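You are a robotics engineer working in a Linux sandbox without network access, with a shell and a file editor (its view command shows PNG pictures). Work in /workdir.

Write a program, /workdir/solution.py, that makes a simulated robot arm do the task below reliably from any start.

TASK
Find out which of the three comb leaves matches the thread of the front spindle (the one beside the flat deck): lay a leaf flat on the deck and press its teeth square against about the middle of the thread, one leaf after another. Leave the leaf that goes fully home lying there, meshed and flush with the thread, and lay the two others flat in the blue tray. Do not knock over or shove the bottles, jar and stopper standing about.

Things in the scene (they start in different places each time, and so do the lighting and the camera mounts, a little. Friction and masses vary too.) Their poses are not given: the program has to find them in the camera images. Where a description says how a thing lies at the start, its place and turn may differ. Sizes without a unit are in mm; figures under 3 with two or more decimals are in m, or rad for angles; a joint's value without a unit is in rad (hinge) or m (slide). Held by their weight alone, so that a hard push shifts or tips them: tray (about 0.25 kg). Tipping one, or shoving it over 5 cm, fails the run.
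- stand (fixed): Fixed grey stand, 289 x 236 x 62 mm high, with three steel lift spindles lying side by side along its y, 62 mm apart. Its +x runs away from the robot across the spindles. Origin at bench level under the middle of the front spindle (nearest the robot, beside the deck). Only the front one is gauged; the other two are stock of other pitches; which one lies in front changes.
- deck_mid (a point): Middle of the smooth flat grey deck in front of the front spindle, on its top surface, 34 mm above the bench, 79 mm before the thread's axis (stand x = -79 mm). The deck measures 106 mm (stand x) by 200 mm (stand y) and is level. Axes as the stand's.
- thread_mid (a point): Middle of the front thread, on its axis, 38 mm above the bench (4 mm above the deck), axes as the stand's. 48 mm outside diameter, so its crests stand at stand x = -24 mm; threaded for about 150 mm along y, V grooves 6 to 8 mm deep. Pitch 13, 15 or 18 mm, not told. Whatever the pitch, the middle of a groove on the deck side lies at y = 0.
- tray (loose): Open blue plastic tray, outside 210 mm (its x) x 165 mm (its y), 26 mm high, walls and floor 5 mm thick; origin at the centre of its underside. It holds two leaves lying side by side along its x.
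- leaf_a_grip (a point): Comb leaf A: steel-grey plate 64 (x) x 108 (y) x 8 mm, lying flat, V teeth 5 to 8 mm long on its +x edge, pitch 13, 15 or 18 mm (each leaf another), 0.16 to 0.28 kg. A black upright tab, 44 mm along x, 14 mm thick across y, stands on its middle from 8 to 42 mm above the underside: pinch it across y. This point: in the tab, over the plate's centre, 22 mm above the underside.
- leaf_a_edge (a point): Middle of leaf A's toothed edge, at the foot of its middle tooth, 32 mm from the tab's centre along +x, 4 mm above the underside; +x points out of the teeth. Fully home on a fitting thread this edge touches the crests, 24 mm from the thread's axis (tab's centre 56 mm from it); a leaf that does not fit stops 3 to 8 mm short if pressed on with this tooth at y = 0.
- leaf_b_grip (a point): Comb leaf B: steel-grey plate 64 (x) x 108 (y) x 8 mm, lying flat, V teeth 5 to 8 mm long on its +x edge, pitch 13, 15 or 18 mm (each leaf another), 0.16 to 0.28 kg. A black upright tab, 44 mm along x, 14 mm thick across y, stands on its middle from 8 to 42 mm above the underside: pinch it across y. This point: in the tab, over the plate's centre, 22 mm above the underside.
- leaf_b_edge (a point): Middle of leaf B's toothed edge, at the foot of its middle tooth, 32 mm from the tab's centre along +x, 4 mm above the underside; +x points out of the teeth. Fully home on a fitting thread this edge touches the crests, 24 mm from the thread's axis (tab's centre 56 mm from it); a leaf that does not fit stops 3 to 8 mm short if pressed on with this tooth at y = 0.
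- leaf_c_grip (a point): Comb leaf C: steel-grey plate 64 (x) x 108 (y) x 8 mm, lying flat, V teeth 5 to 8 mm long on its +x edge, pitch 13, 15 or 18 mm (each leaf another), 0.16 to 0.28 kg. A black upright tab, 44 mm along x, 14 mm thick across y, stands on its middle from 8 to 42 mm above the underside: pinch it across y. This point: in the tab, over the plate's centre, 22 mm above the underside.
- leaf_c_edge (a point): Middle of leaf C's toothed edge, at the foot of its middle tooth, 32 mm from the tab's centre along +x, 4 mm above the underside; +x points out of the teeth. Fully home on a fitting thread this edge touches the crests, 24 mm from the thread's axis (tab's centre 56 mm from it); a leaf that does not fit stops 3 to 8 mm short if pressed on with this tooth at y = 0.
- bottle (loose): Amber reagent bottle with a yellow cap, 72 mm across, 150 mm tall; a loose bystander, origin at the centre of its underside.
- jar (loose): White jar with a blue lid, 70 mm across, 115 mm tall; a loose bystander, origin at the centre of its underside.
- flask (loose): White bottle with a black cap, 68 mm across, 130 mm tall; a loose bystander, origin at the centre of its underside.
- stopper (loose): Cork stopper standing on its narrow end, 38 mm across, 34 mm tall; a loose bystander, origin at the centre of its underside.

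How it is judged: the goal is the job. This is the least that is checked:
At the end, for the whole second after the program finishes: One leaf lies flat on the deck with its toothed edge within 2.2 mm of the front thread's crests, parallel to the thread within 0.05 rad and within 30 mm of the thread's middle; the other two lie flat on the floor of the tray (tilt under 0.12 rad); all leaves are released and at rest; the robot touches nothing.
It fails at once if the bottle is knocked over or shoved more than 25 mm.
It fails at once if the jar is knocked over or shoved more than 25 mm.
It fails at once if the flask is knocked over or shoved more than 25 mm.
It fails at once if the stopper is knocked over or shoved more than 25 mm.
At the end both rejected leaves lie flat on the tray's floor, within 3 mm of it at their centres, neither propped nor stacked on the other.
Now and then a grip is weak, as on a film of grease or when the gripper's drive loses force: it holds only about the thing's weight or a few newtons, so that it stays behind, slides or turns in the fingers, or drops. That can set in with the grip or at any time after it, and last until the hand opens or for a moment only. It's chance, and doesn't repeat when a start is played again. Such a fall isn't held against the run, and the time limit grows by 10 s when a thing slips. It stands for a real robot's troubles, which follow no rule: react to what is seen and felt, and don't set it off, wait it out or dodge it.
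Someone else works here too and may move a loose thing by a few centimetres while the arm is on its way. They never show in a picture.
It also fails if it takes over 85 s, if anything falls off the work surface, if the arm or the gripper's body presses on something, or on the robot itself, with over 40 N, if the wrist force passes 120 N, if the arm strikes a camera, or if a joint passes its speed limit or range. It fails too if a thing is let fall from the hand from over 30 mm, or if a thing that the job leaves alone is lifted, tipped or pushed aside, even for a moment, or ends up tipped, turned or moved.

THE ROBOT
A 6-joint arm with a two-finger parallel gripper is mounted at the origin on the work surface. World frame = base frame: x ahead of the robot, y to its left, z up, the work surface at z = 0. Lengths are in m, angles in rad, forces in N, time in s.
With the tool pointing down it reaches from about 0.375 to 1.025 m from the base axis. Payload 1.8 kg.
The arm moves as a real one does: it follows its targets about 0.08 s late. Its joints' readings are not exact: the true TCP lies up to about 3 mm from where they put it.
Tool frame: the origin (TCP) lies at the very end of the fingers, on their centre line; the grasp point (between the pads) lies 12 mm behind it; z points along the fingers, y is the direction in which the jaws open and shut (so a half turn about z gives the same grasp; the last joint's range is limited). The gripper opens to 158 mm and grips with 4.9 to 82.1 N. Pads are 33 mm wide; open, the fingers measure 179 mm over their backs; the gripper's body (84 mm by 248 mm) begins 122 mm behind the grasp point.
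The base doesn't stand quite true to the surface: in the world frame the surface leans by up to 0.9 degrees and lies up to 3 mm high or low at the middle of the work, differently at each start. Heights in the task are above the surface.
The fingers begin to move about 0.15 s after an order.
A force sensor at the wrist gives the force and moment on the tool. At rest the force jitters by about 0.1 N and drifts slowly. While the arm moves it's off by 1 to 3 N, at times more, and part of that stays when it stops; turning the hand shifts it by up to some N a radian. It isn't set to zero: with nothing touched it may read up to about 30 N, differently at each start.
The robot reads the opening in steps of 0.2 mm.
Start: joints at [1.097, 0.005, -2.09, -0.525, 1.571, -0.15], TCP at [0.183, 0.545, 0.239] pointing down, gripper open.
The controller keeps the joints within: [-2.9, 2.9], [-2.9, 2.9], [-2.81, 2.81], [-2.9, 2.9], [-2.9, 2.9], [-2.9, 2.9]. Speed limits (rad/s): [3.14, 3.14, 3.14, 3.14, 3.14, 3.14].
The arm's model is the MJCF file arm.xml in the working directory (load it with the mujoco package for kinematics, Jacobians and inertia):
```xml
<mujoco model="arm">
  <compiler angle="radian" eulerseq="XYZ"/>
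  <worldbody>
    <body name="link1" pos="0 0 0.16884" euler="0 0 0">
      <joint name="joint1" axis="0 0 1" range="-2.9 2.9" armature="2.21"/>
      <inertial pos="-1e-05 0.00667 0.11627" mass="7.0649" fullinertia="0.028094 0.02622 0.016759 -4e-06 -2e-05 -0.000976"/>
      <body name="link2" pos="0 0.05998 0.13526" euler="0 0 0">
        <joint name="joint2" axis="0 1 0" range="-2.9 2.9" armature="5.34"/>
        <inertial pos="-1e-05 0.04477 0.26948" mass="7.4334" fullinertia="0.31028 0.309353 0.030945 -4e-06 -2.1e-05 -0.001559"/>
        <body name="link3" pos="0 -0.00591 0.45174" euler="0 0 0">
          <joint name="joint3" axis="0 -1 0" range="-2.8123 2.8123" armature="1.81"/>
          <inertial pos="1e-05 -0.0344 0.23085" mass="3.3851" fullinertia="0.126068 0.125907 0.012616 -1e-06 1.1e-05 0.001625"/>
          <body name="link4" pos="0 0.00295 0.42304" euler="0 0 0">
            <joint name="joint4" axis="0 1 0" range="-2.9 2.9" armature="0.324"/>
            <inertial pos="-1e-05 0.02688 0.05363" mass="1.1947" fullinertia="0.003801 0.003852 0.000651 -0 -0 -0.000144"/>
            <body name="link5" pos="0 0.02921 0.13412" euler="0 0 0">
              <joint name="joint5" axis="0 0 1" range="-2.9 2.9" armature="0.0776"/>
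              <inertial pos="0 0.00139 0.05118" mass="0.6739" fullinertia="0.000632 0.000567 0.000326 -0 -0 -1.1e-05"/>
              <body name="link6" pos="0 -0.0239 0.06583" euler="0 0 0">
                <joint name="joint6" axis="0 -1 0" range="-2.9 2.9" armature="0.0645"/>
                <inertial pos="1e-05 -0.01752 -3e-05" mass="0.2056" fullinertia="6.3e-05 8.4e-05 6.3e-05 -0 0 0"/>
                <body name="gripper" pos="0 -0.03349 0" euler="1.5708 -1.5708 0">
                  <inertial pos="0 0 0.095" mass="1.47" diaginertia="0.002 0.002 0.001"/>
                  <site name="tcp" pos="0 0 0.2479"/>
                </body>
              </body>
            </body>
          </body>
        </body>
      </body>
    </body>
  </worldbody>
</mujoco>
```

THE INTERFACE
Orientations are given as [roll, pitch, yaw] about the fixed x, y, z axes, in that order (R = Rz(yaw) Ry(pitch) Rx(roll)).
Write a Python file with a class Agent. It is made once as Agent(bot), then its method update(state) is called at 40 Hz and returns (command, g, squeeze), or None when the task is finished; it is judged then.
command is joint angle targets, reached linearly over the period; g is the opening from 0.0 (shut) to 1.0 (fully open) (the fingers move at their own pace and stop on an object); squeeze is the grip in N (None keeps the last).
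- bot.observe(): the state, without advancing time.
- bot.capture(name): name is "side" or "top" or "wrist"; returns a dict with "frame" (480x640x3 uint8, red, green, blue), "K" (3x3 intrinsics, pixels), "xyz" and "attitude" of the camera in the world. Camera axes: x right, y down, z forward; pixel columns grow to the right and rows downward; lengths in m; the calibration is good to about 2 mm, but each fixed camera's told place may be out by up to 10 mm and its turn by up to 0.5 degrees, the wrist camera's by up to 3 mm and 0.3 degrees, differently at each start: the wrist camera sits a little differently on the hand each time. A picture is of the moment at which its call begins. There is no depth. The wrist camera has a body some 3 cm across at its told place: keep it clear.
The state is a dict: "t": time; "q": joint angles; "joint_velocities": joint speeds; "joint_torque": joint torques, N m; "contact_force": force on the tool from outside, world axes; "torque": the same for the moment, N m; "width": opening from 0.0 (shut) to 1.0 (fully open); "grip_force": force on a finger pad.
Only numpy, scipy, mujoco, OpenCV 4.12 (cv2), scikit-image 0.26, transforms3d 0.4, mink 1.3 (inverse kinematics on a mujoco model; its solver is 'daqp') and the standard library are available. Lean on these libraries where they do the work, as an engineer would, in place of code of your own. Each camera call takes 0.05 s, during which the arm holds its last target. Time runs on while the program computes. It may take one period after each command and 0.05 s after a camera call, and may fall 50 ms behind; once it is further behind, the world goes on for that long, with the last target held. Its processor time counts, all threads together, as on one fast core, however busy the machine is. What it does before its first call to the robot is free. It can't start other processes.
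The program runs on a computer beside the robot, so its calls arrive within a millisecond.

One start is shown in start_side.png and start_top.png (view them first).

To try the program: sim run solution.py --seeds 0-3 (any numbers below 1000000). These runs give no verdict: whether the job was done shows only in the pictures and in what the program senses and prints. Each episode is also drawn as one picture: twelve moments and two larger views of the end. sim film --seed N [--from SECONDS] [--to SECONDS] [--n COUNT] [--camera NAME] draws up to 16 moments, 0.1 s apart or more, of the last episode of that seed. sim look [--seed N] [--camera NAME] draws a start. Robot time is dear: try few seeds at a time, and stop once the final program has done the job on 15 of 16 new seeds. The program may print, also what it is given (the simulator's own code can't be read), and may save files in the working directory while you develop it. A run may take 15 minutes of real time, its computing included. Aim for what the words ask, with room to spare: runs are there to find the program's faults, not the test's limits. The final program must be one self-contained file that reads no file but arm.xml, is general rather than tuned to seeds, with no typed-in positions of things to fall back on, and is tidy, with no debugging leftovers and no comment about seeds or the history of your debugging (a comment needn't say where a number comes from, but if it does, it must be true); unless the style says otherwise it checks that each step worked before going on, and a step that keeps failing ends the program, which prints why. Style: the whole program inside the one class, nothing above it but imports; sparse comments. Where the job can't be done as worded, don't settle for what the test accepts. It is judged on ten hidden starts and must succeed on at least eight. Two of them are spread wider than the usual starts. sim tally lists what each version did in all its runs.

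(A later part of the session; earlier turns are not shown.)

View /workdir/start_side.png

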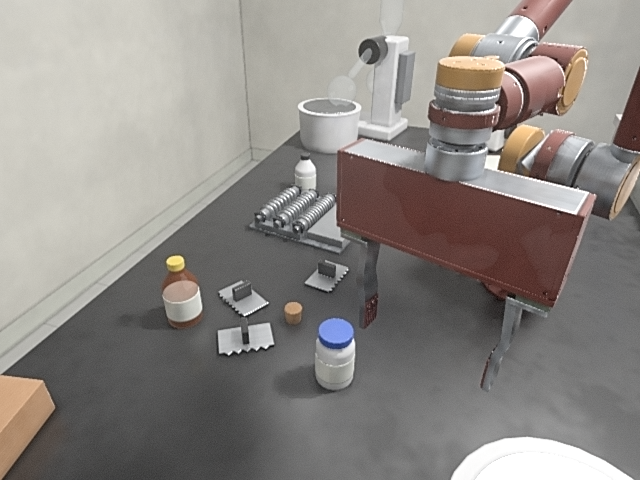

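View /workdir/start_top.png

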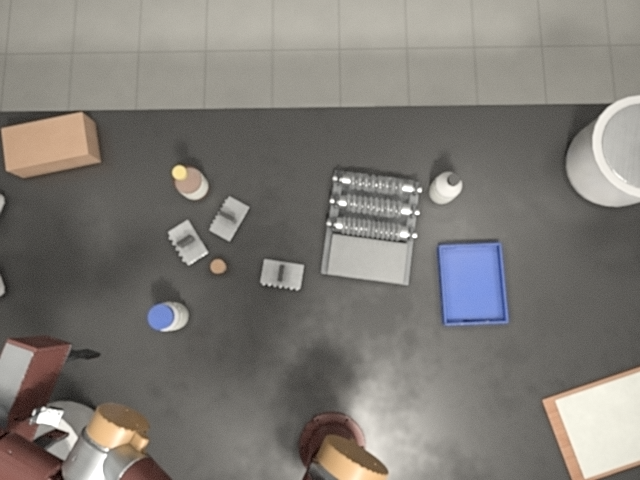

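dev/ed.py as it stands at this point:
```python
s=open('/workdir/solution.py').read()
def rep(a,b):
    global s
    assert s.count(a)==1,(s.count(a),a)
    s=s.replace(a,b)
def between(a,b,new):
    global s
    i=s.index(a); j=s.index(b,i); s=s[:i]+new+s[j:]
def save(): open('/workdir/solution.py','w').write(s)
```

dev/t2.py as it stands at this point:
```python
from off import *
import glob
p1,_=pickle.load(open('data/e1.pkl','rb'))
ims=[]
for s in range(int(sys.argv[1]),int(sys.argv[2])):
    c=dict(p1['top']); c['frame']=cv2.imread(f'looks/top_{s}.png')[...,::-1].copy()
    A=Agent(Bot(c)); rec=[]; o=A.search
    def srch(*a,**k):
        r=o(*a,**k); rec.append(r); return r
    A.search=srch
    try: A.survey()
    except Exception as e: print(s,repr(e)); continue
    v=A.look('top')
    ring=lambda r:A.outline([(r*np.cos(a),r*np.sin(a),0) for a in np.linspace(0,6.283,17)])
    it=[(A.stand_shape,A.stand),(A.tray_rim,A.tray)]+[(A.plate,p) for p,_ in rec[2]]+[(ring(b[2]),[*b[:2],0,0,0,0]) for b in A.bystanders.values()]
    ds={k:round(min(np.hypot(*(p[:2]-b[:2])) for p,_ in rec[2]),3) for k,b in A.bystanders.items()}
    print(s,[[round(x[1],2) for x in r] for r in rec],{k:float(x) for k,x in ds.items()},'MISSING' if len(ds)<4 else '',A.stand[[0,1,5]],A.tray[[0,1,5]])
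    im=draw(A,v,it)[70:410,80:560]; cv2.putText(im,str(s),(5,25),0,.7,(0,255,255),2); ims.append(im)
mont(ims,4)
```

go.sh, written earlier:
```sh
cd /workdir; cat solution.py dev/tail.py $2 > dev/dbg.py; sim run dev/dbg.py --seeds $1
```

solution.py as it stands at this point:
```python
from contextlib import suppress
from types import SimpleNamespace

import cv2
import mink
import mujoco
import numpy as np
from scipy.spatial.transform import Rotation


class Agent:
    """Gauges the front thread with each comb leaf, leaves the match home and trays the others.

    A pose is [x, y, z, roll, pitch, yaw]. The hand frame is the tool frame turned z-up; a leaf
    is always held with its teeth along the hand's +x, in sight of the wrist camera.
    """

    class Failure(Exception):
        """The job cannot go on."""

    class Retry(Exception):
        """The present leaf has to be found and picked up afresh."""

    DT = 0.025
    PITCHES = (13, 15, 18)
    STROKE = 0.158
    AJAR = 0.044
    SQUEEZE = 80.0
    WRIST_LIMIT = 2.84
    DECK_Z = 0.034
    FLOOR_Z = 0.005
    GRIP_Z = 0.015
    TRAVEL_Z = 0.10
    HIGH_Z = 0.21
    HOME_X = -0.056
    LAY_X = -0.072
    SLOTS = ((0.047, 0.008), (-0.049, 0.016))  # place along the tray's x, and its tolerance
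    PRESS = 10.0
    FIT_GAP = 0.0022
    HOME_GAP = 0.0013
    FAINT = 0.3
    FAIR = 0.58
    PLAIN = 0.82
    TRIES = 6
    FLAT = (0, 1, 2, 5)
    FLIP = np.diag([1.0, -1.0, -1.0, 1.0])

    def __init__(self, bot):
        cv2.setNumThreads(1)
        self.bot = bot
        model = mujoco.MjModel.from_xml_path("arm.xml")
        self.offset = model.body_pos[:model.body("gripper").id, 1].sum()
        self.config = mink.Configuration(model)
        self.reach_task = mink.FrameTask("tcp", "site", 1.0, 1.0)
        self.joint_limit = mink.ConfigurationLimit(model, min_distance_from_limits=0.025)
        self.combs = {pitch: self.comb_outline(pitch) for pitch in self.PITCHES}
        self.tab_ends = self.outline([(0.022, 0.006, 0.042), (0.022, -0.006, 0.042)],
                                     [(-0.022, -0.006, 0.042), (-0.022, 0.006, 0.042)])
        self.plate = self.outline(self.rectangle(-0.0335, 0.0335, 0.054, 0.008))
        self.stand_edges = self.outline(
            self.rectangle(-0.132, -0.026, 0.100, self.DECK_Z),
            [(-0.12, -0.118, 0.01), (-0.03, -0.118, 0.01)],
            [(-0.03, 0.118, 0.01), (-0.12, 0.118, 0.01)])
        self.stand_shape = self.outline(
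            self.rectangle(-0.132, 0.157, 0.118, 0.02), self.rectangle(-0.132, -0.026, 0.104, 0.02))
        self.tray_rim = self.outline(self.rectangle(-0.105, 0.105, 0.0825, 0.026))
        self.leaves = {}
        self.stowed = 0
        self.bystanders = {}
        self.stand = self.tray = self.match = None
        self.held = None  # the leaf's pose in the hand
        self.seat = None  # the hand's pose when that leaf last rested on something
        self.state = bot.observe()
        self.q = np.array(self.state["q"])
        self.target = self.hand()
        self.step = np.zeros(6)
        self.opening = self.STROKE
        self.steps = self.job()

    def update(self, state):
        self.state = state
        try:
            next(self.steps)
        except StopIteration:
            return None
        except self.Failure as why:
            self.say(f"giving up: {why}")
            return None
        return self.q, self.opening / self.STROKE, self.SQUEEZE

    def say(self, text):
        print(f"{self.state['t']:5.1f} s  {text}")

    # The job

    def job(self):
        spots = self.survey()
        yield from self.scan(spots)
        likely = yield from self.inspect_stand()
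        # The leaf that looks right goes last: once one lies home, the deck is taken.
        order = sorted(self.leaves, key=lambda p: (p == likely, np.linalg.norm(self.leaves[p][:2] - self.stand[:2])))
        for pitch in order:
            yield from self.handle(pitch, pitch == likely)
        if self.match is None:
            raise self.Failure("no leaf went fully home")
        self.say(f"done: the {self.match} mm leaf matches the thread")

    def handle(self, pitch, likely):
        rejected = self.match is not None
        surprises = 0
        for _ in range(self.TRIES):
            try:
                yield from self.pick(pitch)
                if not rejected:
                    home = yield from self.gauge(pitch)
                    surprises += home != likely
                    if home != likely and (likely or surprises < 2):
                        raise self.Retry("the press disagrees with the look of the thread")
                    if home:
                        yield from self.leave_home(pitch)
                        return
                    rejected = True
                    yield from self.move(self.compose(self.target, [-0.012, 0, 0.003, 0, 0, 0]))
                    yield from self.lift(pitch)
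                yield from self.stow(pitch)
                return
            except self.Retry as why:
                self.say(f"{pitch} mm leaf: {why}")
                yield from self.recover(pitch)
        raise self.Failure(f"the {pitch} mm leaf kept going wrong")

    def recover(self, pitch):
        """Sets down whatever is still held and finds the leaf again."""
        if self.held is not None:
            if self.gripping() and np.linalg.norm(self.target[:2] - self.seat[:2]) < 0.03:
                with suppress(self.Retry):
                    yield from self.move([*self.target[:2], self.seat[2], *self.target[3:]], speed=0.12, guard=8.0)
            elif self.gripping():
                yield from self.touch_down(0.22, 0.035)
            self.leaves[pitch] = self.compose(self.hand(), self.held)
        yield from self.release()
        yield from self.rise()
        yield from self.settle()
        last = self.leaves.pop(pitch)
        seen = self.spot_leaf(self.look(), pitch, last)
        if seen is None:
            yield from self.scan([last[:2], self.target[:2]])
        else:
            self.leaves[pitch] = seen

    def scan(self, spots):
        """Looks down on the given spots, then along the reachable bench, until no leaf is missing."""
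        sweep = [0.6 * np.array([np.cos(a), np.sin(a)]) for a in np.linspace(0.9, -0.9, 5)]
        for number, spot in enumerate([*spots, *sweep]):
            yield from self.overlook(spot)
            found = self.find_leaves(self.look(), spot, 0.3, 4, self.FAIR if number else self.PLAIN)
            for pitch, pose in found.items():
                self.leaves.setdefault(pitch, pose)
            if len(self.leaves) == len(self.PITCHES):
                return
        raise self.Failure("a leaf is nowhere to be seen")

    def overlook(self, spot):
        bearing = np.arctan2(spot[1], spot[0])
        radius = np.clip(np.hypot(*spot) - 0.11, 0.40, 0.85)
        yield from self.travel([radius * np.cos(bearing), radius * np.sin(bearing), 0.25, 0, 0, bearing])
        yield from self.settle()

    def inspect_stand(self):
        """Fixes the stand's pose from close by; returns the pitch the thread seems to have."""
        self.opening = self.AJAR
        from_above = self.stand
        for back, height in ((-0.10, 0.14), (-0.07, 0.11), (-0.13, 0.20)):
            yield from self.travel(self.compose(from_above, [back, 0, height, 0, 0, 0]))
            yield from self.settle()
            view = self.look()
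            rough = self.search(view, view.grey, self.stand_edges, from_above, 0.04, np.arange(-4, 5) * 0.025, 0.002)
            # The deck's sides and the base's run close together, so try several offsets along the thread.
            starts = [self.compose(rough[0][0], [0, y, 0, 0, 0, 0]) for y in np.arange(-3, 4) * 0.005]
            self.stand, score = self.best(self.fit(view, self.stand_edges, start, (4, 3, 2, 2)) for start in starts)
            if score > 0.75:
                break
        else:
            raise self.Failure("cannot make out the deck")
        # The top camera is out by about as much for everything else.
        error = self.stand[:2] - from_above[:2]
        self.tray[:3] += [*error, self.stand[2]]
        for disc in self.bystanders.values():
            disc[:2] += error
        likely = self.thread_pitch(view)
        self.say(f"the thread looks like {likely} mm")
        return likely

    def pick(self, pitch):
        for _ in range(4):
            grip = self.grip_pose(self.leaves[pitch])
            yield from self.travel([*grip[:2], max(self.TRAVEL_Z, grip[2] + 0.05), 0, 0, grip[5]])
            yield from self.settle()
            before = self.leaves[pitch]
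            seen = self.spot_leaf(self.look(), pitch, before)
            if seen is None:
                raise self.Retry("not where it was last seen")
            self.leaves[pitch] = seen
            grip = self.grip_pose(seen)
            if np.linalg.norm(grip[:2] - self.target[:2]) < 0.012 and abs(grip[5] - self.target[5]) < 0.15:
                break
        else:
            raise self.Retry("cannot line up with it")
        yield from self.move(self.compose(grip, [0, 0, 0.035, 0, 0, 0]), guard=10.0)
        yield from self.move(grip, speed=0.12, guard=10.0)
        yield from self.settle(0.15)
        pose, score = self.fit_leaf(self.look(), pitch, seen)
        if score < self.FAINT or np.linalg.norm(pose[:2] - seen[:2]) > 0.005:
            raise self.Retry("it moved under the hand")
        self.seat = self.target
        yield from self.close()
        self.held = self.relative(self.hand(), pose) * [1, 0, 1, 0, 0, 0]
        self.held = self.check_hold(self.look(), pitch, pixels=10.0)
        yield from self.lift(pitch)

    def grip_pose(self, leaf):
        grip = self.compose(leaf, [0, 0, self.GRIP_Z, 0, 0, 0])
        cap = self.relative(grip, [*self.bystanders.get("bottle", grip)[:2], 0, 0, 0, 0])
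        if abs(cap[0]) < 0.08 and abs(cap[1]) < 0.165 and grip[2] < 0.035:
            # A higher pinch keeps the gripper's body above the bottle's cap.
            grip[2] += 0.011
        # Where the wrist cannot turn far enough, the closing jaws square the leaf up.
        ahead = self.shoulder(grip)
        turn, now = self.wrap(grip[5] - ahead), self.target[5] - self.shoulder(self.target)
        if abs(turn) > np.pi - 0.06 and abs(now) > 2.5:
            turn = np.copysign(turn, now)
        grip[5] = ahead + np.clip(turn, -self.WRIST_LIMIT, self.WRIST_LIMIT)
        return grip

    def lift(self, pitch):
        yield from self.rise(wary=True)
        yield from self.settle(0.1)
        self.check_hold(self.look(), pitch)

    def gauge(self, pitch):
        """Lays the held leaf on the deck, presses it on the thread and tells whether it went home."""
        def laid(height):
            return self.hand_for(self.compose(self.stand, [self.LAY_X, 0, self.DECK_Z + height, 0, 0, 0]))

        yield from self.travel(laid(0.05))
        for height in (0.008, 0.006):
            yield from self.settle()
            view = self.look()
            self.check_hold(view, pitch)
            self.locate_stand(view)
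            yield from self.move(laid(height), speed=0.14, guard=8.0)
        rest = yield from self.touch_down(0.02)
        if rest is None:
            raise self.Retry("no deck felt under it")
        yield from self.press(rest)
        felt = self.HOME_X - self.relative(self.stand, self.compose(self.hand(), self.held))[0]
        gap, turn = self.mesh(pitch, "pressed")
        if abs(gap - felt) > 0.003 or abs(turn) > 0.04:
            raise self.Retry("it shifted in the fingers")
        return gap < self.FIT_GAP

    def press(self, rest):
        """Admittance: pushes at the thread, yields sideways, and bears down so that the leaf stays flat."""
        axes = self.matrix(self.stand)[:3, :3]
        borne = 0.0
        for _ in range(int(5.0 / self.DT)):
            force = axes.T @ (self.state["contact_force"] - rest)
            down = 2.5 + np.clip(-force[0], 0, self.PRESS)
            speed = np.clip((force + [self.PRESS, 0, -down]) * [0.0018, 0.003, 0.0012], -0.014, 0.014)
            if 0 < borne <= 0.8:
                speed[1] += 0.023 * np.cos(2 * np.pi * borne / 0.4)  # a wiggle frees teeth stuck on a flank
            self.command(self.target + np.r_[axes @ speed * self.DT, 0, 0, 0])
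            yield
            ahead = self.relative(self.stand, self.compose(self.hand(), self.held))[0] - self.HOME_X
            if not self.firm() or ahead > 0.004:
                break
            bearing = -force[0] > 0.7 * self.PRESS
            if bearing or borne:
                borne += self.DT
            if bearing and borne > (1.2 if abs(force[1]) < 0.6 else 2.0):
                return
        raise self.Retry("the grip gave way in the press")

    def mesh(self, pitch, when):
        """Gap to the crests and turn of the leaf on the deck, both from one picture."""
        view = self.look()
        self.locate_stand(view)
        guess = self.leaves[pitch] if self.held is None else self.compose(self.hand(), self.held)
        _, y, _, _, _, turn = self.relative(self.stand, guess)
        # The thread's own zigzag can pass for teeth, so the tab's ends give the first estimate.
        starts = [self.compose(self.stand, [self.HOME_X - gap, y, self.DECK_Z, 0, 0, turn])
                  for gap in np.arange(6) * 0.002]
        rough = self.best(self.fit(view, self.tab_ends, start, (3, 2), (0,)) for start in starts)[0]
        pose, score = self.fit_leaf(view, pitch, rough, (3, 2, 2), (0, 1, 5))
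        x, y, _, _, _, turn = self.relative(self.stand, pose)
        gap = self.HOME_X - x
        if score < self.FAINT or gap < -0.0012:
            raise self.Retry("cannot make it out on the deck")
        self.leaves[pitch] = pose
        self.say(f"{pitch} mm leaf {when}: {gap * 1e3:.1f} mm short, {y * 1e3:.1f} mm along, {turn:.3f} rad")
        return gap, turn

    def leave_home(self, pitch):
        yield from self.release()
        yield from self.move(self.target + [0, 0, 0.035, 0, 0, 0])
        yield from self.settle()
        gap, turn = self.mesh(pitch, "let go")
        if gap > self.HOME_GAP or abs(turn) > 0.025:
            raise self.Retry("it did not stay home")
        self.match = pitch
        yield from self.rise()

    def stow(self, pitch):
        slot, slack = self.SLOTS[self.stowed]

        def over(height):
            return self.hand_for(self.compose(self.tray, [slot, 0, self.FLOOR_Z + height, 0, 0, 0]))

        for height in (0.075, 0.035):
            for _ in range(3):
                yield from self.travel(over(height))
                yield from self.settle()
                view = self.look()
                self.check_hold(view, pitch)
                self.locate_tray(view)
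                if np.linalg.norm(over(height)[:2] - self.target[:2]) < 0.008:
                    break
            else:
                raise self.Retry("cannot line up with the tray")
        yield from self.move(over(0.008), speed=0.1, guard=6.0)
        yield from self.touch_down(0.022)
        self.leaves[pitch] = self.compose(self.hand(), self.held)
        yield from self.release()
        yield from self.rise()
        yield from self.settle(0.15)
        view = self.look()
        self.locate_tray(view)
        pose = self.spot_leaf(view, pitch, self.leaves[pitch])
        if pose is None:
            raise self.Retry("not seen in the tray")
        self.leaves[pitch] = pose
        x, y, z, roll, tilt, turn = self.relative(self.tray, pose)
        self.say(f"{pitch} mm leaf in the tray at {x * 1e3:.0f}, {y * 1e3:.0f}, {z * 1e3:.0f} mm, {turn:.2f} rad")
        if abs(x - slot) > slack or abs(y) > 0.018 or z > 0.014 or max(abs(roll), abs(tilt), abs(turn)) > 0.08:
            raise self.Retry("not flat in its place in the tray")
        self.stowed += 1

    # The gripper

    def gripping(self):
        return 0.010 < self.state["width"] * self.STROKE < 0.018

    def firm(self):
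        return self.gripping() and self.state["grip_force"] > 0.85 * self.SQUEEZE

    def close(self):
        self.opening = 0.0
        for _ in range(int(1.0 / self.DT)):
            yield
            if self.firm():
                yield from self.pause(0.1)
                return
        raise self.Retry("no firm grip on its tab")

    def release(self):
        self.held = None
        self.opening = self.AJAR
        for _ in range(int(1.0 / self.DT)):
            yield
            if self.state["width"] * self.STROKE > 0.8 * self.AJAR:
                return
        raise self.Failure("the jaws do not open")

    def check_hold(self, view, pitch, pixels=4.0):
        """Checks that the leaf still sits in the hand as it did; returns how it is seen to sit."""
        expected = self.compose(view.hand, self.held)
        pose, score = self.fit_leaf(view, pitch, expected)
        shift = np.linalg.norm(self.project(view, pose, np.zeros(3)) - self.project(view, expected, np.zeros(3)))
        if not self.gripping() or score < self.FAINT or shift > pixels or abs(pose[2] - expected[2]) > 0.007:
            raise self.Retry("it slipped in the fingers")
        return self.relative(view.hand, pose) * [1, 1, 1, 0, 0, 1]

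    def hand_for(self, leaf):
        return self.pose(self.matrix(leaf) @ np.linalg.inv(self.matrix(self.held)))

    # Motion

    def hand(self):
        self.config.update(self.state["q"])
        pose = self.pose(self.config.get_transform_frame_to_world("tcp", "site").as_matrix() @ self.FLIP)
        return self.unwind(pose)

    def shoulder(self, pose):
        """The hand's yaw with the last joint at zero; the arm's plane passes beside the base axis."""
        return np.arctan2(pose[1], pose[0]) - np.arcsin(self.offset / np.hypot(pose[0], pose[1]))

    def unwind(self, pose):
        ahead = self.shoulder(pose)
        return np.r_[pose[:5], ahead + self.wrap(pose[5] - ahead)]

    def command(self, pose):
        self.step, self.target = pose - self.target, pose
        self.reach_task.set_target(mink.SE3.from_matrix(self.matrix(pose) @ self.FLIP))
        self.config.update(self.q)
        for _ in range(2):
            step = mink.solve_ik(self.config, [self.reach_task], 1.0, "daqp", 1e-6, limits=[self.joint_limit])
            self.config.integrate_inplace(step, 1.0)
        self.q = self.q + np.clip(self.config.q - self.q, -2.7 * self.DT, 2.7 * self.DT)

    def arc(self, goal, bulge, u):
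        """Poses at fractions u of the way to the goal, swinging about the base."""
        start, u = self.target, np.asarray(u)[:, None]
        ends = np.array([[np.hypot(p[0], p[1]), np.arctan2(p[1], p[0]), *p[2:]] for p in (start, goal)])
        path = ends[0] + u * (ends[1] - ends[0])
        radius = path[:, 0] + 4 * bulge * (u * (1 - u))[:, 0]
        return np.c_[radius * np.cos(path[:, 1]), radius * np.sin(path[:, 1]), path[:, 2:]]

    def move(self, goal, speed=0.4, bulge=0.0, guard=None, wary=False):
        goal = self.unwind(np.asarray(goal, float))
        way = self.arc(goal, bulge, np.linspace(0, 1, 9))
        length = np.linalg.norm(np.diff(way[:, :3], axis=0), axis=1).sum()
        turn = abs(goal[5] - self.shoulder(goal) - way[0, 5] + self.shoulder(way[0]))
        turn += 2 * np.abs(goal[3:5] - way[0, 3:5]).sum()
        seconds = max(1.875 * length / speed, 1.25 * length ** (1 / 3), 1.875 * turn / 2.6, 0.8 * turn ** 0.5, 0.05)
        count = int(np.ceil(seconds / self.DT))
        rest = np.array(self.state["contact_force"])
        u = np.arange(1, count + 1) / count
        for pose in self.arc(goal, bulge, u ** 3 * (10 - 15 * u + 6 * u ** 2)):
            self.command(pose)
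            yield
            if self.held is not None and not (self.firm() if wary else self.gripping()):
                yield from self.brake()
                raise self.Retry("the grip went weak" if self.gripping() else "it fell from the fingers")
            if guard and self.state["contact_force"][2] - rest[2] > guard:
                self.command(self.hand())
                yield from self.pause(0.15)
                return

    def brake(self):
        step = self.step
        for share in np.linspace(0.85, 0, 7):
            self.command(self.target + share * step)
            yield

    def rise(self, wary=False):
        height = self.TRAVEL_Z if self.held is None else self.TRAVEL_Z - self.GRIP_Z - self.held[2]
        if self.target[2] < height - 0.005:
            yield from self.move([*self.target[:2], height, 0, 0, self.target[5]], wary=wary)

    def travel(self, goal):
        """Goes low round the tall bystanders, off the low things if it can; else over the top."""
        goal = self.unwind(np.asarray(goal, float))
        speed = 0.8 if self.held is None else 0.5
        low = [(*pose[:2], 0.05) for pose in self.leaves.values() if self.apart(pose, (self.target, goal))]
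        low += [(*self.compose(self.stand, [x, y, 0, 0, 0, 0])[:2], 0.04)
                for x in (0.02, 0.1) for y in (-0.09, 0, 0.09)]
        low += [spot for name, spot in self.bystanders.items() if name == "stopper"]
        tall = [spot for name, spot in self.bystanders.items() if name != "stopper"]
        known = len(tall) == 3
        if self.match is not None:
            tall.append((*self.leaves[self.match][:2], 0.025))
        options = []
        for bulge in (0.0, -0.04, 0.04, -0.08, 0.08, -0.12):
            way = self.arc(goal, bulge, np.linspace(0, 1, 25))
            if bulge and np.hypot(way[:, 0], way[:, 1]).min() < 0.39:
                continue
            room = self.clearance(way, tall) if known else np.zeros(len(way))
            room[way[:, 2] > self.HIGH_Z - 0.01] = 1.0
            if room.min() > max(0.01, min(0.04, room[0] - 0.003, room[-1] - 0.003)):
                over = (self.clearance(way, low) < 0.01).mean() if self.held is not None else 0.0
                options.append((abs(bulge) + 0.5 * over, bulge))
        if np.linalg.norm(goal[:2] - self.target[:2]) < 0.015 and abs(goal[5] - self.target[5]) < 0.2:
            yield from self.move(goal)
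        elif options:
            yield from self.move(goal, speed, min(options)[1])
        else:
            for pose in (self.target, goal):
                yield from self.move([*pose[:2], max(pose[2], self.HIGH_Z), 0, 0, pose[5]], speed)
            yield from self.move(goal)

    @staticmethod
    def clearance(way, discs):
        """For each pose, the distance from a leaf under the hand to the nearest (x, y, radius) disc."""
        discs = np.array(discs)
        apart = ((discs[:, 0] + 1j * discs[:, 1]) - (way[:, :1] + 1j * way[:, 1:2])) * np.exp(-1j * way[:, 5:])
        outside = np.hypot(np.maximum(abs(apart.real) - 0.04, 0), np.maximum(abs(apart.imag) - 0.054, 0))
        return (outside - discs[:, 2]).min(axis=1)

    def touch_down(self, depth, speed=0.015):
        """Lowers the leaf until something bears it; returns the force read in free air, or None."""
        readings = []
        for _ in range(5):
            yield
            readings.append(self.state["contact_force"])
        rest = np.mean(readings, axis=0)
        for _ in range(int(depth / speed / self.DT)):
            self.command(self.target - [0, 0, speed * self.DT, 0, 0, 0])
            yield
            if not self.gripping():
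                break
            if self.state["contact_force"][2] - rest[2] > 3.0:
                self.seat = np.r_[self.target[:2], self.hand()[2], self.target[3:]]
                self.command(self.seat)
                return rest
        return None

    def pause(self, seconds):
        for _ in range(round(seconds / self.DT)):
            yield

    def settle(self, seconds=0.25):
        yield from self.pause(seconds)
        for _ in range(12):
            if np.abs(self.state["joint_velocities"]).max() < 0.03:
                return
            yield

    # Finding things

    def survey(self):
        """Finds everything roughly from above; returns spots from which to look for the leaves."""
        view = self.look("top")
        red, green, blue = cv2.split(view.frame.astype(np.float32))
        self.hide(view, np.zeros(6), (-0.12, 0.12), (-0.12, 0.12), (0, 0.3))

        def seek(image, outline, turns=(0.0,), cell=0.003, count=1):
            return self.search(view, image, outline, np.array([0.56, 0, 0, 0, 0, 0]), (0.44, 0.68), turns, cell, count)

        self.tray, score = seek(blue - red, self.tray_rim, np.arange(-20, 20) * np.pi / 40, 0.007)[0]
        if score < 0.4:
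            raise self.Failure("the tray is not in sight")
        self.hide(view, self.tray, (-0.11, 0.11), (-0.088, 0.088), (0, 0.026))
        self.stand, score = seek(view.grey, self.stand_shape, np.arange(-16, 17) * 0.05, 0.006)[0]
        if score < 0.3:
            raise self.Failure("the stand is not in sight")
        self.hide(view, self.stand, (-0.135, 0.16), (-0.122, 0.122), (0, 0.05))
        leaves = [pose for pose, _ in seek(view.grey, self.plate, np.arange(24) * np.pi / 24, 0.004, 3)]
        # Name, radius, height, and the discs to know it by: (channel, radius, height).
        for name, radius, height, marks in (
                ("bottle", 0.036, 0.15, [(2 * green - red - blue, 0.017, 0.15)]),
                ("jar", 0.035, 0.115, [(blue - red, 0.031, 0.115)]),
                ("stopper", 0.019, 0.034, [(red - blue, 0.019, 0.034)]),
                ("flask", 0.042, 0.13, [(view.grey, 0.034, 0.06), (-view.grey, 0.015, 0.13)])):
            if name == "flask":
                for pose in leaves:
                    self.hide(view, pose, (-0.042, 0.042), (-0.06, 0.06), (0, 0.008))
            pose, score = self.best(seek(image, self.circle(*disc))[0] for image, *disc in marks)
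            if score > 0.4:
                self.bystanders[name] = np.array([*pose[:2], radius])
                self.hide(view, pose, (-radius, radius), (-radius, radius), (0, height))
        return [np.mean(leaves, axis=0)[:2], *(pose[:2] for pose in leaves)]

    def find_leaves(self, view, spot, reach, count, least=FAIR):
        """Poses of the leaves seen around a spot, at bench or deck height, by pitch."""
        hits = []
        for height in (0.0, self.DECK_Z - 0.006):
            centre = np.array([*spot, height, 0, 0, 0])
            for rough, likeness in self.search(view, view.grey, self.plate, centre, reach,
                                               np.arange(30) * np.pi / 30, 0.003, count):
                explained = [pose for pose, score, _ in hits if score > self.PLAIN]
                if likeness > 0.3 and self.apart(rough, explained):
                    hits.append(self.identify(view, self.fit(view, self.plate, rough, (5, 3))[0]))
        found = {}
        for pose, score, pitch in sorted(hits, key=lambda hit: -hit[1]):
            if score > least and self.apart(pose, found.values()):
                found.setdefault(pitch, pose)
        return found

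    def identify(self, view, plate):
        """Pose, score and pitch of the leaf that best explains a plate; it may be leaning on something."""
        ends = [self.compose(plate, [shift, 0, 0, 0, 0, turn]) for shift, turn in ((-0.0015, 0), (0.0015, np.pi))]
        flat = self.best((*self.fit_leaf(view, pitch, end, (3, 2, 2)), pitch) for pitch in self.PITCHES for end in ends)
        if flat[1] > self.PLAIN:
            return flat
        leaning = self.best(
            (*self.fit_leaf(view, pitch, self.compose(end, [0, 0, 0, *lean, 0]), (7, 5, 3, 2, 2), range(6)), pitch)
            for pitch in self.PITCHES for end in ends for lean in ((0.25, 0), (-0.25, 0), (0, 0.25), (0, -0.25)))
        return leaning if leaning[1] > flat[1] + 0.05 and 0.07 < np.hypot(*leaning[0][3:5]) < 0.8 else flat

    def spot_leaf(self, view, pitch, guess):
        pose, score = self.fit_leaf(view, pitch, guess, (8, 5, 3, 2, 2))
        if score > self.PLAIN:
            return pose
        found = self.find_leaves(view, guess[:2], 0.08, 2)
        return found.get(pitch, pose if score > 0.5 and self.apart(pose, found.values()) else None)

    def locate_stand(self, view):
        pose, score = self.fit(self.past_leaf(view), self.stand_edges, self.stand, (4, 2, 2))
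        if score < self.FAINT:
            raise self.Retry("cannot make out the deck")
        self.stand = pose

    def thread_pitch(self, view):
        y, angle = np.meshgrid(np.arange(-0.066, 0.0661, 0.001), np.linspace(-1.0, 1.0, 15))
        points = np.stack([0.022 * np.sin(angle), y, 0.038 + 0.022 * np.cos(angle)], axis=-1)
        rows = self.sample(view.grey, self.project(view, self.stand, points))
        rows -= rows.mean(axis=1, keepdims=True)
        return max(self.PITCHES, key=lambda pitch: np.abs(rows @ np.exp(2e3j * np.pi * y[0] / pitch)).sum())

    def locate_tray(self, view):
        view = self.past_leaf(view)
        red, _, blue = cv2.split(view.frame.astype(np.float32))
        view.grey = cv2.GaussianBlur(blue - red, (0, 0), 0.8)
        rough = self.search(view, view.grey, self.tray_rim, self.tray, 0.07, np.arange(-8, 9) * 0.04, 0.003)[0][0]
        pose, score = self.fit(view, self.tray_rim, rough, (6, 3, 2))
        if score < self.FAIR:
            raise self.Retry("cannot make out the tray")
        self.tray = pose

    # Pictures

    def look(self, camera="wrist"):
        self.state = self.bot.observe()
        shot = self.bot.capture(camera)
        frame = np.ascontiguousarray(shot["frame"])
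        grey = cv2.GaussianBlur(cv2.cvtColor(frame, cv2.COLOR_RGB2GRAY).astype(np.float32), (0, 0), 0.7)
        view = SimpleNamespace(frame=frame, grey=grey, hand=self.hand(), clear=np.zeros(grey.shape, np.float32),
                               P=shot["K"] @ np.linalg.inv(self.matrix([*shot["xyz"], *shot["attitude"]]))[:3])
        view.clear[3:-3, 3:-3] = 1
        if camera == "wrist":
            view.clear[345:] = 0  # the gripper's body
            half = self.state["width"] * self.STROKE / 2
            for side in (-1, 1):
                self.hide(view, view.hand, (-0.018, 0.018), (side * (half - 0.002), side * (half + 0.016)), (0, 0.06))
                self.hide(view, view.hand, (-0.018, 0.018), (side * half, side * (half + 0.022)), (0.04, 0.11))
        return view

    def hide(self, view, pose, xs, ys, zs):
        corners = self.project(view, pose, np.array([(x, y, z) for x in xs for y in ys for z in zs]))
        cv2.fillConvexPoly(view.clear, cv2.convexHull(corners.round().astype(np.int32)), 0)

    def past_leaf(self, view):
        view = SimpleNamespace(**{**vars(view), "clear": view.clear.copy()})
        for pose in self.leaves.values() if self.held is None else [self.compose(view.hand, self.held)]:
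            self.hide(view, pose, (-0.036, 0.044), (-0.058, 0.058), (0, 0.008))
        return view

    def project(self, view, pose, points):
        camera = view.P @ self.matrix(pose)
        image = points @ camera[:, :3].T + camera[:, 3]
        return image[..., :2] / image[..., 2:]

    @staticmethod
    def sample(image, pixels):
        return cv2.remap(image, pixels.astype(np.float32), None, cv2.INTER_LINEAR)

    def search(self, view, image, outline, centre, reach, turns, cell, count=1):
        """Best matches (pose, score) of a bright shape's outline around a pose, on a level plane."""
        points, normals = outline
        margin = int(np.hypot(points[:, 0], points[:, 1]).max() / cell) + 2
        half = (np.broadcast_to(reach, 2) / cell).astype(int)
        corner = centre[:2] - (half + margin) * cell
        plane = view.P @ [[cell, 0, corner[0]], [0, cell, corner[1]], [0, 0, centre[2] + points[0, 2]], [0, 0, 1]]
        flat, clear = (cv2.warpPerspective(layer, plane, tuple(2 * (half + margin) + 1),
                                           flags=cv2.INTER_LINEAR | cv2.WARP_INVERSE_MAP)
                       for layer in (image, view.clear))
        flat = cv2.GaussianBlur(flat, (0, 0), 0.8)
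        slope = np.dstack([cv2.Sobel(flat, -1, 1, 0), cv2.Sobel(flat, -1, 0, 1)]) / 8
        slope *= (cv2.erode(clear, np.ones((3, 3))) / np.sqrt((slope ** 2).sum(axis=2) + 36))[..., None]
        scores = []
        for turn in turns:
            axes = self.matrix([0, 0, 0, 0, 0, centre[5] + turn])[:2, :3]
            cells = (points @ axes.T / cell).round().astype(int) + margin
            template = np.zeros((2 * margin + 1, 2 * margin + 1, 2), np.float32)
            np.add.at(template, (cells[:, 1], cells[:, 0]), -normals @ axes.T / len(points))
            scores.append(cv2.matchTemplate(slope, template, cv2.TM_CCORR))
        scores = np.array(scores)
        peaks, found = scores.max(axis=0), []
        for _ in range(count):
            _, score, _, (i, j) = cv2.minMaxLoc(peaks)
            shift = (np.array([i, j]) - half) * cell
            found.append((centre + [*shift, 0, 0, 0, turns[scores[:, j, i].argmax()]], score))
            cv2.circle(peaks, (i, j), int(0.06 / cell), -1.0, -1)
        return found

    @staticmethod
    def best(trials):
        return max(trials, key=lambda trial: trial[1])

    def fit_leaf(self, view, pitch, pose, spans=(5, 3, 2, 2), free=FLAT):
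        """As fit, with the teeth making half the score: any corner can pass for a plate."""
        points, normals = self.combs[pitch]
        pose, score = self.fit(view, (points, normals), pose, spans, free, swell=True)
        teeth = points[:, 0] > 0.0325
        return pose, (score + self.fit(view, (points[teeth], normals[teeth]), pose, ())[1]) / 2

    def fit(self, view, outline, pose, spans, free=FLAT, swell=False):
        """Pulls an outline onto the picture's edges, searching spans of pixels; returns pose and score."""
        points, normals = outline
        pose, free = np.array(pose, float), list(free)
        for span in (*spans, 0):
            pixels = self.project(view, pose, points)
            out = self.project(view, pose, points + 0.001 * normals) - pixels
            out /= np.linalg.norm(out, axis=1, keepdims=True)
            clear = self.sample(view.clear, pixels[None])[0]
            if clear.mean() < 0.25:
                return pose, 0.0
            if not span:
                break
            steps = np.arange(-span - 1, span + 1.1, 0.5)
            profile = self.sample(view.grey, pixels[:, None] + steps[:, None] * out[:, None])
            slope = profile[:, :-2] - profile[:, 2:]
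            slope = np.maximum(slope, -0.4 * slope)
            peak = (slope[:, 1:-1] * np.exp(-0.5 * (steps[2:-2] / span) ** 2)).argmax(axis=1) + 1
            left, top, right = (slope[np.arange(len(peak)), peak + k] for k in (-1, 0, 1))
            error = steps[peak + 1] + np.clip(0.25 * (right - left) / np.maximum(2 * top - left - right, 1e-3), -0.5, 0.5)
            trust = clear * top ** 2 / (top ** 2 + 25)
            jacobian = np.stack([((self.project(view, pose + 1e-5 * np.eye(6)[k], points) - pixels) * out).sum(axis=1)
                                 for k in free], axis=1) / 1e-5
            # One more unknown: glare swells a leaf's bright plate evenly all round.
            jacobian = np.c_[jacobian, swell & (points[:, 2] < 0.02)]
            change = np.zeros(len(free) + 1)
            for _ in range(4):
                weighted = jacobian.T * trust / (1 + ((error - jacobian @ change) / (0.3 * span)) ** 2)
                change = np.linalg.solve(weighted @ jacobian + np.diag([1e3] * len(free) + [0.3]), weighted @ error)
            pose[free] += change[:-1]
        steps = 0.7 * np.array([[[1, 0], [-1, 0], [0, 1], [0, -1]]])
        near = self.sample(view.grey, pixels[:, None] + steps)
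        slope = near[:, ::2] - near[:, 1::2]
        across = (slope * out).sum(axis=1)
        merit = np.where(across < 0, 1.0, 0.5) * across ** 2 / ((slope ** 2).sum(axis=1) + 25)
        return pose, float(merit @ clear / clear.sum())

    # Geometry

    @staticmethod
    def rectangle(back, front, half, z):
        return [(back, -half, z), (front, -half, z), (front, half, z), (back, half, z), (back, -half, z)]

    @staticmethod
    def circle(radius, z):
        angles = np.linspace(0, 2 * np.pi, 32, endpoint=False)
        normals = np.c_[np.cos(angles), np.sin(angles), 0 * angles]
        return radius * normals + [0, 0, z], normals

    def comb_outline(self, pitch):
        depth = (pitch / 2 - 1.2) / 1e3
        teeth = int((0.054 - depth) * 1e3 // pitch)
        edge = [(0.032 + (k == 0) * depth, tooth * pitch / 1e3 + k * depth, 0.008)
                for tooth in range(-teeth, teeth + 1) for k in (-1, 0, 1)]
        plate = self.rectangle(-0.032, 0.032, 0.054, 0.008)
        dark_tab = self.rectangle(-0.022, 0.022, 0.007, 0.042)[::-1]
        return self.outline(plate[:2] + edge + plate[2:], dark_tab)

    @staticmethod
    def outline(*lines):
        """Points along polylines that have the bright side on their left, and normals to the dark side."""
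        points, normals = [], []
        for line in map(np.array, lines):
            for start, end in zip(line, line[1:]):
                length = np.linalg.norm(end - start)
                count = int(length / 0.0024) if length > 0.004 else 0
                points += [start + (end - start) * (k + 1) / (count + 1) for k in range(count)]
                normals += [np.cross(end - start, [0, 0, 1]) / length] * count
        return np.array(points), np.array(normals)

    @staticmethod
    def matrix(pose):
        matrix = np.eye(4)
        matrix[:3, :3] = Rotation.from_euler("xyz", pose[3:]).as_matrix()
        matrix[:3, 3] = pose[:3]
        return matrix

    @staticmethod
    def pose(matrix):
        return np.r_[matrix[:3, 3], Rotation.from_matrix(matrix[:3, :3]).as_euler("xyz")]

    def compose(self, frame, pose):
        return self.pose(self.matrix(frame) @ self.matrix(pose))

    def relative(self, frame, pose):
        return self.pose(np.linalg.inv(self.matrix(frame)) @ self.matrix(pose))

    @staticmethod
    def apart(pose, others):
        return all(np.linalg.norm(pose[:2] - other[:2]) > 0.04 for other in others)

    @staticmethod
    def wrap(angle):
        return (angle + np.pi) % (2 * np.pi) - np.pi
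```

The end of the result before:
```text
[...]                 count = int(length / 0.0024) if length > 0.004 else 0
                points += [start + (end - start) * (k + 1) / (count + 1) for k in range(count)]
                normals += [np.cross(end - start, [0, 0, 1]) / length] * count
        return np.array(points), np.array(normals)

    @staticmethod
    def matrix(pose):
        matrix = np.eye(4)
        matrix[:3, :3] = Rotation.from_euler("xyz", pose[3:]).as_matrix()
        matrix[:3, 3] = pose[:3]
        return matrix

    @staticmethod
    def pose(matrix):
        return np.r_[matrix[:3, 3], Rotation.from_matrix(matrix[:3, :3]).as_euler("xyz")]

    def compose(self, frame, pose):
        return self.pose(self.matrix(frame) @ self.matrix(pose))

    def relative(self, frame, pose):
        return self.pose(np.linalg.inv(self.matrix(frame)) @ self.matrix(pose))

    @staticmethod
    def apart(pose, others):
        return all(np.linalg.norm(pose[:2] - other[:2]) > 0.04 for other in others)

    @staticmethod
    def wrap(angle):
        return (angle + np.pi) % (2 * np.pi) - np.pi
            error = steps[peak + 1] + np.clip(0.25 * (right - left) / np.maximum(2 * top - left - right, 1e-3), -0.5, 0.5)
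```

```bash
cd /workdir; python - <<'E'
import sys; sys.path.insert(0,'dev')
from ed import *
between("    DT = 0.025","    def __init__",'''    DT = 0.025
    TRIES = 6
    PITCHES = (13, 15, 18)
    STROKE, AJAR = 0.158, 0.044
    SQUEEZE, PRESS = 80.0, 10.0
    WRIST_LIMIT = 2.84
    DECK_Z, FLOOR_Z = 0.034, 0.005
    GRIP_Z, TRAVEL_Z, HIGH_Z = 0.015, 0.10, 0.21
    LAY_X, HOME_X = -0.072, -0.056  # the leaf's centre in the stand's frame
    FIT_GAP, HOME_GAP = 0.0022, 0.0013  # to count as the match; to be left lying
    SLOTS = ((0.047, 0.008), (-0.049, 0.016))  # place along the tray's x, and its tolerance
    FAINT, FAIR, PLAIN = 0.3, 0.58, 0.82  # scores of an outline in a picture
    FLAT = (0, 1, 2, 5)  # the free coordinates of a level pose
    FLIP = np.diag([1.0, -1.0, -1.0, 1.0])

''')
rep('''            if name == "flask":
                for pose in leaves:
                    self.hide(view, pose, (-0.042, 0.042), (-0.06, 0.06), (0, 0.008))
''','')
rep('''        # Name, radius, height''','''        for pose in leaves:
            self.hide(view, pose, (-0.037, 0.037), (-0.056, 0.056), (0, 0.008))
        # Name, radius, height''')
rep('''            before = self.leaves[pitch]
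            seen = self.spot_leaf(self.look(), pitch, before)''','''            seen = self.spot_leaf(self.look(), pitch, self.leaves[pitch])''')
rep("gap < -0.0012","gap < -0.002")
rep('''            error = steps[peak + 1] + np.clip(0.25 * (right - left) / np.maximum(2 * top - left - right, 1e-3), -0.5, 0.5)
''','''            curvature = np.maximum(2 * top - left - right, 1e-3)
            error = steps[peak + 1] + np.clip(0.25 * (right - left) / curvature, -0.5, 0.5)
''')
rep("self.steps = self.job()","self.routine = self.job()"); rep("next(self.steps)","next(self.routine)")
save()
E
python dev/t2.py 10 58 | python -c "
import sys,re,ast
R=[ast.literal_eval(re.search(r'\[\[.*?\]\]',l).group()) for l in sys.stdin]
print(len(R),[min(min(r[i]) for r in R) for i in range(6)],min(max(r[6][0],r[7][0]) for r in R))"
sed -i "s/PLAN=.*/PLAN=[('deck',.06),('deck',-.17),('tray',.05)]/" dev/drop.py; bash dev/go.sh 9 dev/drop.py
cat > dev/wrong.py <<'E'

_B=Agent
class Agent(_B):
    def thread_pitch(s,v):
        p=super().thread_pitch(v); s.say(f'  true {p}')
        return max([q for q in s.PITCHES if q!=p],key=lambda q:np.linalg.norm(s.leaves[q][:2]-s.stand[:2]))
E
bash dev/go.sh 12 dev/wrong.py
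```

```text
48 [0.9, 0.57, 0.9, 0.72, 0.73, 0.82] 0.68
seed 9: ran (68.28 s, 2.98 s of it while the program computed)
  peaks (forces smoothed over 0.04 s; joint_speed as a share of its limit): {'wrist_N': 21.19, 'joint_speed': 0.82}; upsets: ['leaf_a was moved 22 mm at 4.5 s']
  printed:
      2.9 s  the thread looks like 13 mm
      7.7 s    INJECT deck [-0.1325356   0.16313063  0.08608103] 0.41
      8.1 s  15 mm leaf: it fell from the fingers
     20.7 s  15 mm leaf pressed: 4.9 mm short, -0.8 mm along, -0.003 rad
     22.2 s    INJECT deck [-0.10402332 -0.06194002  0.08459611] 0.44
     22.6 s  15 mm leaf: it fell from the fingers
     26.1 s    INJECT tray [0.04613185 0.04438608 0.0204052 ] 0.00
     26.5 s  15 mm leaf: it fell from the fingers
     34.6 s  15 mm leaf in the tray at 48, -1, 7 mm, 0.00 rad
     47.9 s  18 mm leaf pressed: 6.0 mm short, 0.6 mm along, 0.004 rad
     53.6 s  18 mm leaf in the tray at -48, -1, 7 mm, 0.00 rad
     65.5 s  13 mm leaf pressed: 0.5 mm short, 0.6 mm along, 0.002 rad
     66.5 s  13 mm leaf let go: -0.5 mm short, 0.9 mm along, -0.000 rad
     66.9 s  done: the 13 mm leaf matches the thread
    saved 347482 by ['bottle', 'jar', 'stopper', 'flask']
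seed 9 drawn, picture: /workdir/pics/film_26_9.png
1 run
seed 12: ran (47.73 s, 1.13 s of it while the program computed)
  peaks (forces smoothed over 0.04 s; joint_speed as a share of its limit): {'wrist_N': 31.51, 'joint_speed': 0.77}
  printed:
      2.9 s    true 13
      2.9 s  the thread looks like 15 mm
     11.7 s  13 mm leaf pressed: 0.3 mm short, 0.2 mm along, -0.002 rad
     11.7 s  13 mm leaf: the press disagrees with the look of the thread
     21.3 s  13 mm leaf pressed: 0.2 mm short, 0.3 mm along, 0.001 rad
     22.3 s  13 mm leaf let go: 0.1 mm short, 0.5 mm along, 0.002 rad
     22.6 s    grip off 0.00 h 0.026 r 0.69
     24.9 s    grip off 0.00 h 0.026 r 0.69
     33.3 s  18 mm leaf in the tray at 48, -1, 4 mm, -0.00 rad
     46.3 s  15 mm leaf in the tray at -48, -1, 4 mm, -0.01 rad
     46.3 s  done: the 13 mm leaf matches the thread
    saved 424486 by ['bottle', 'jar', 'stopper', 'flask']
seed 12 drawn, picture: /workdir/pics/film_27_12.png
1 run
```

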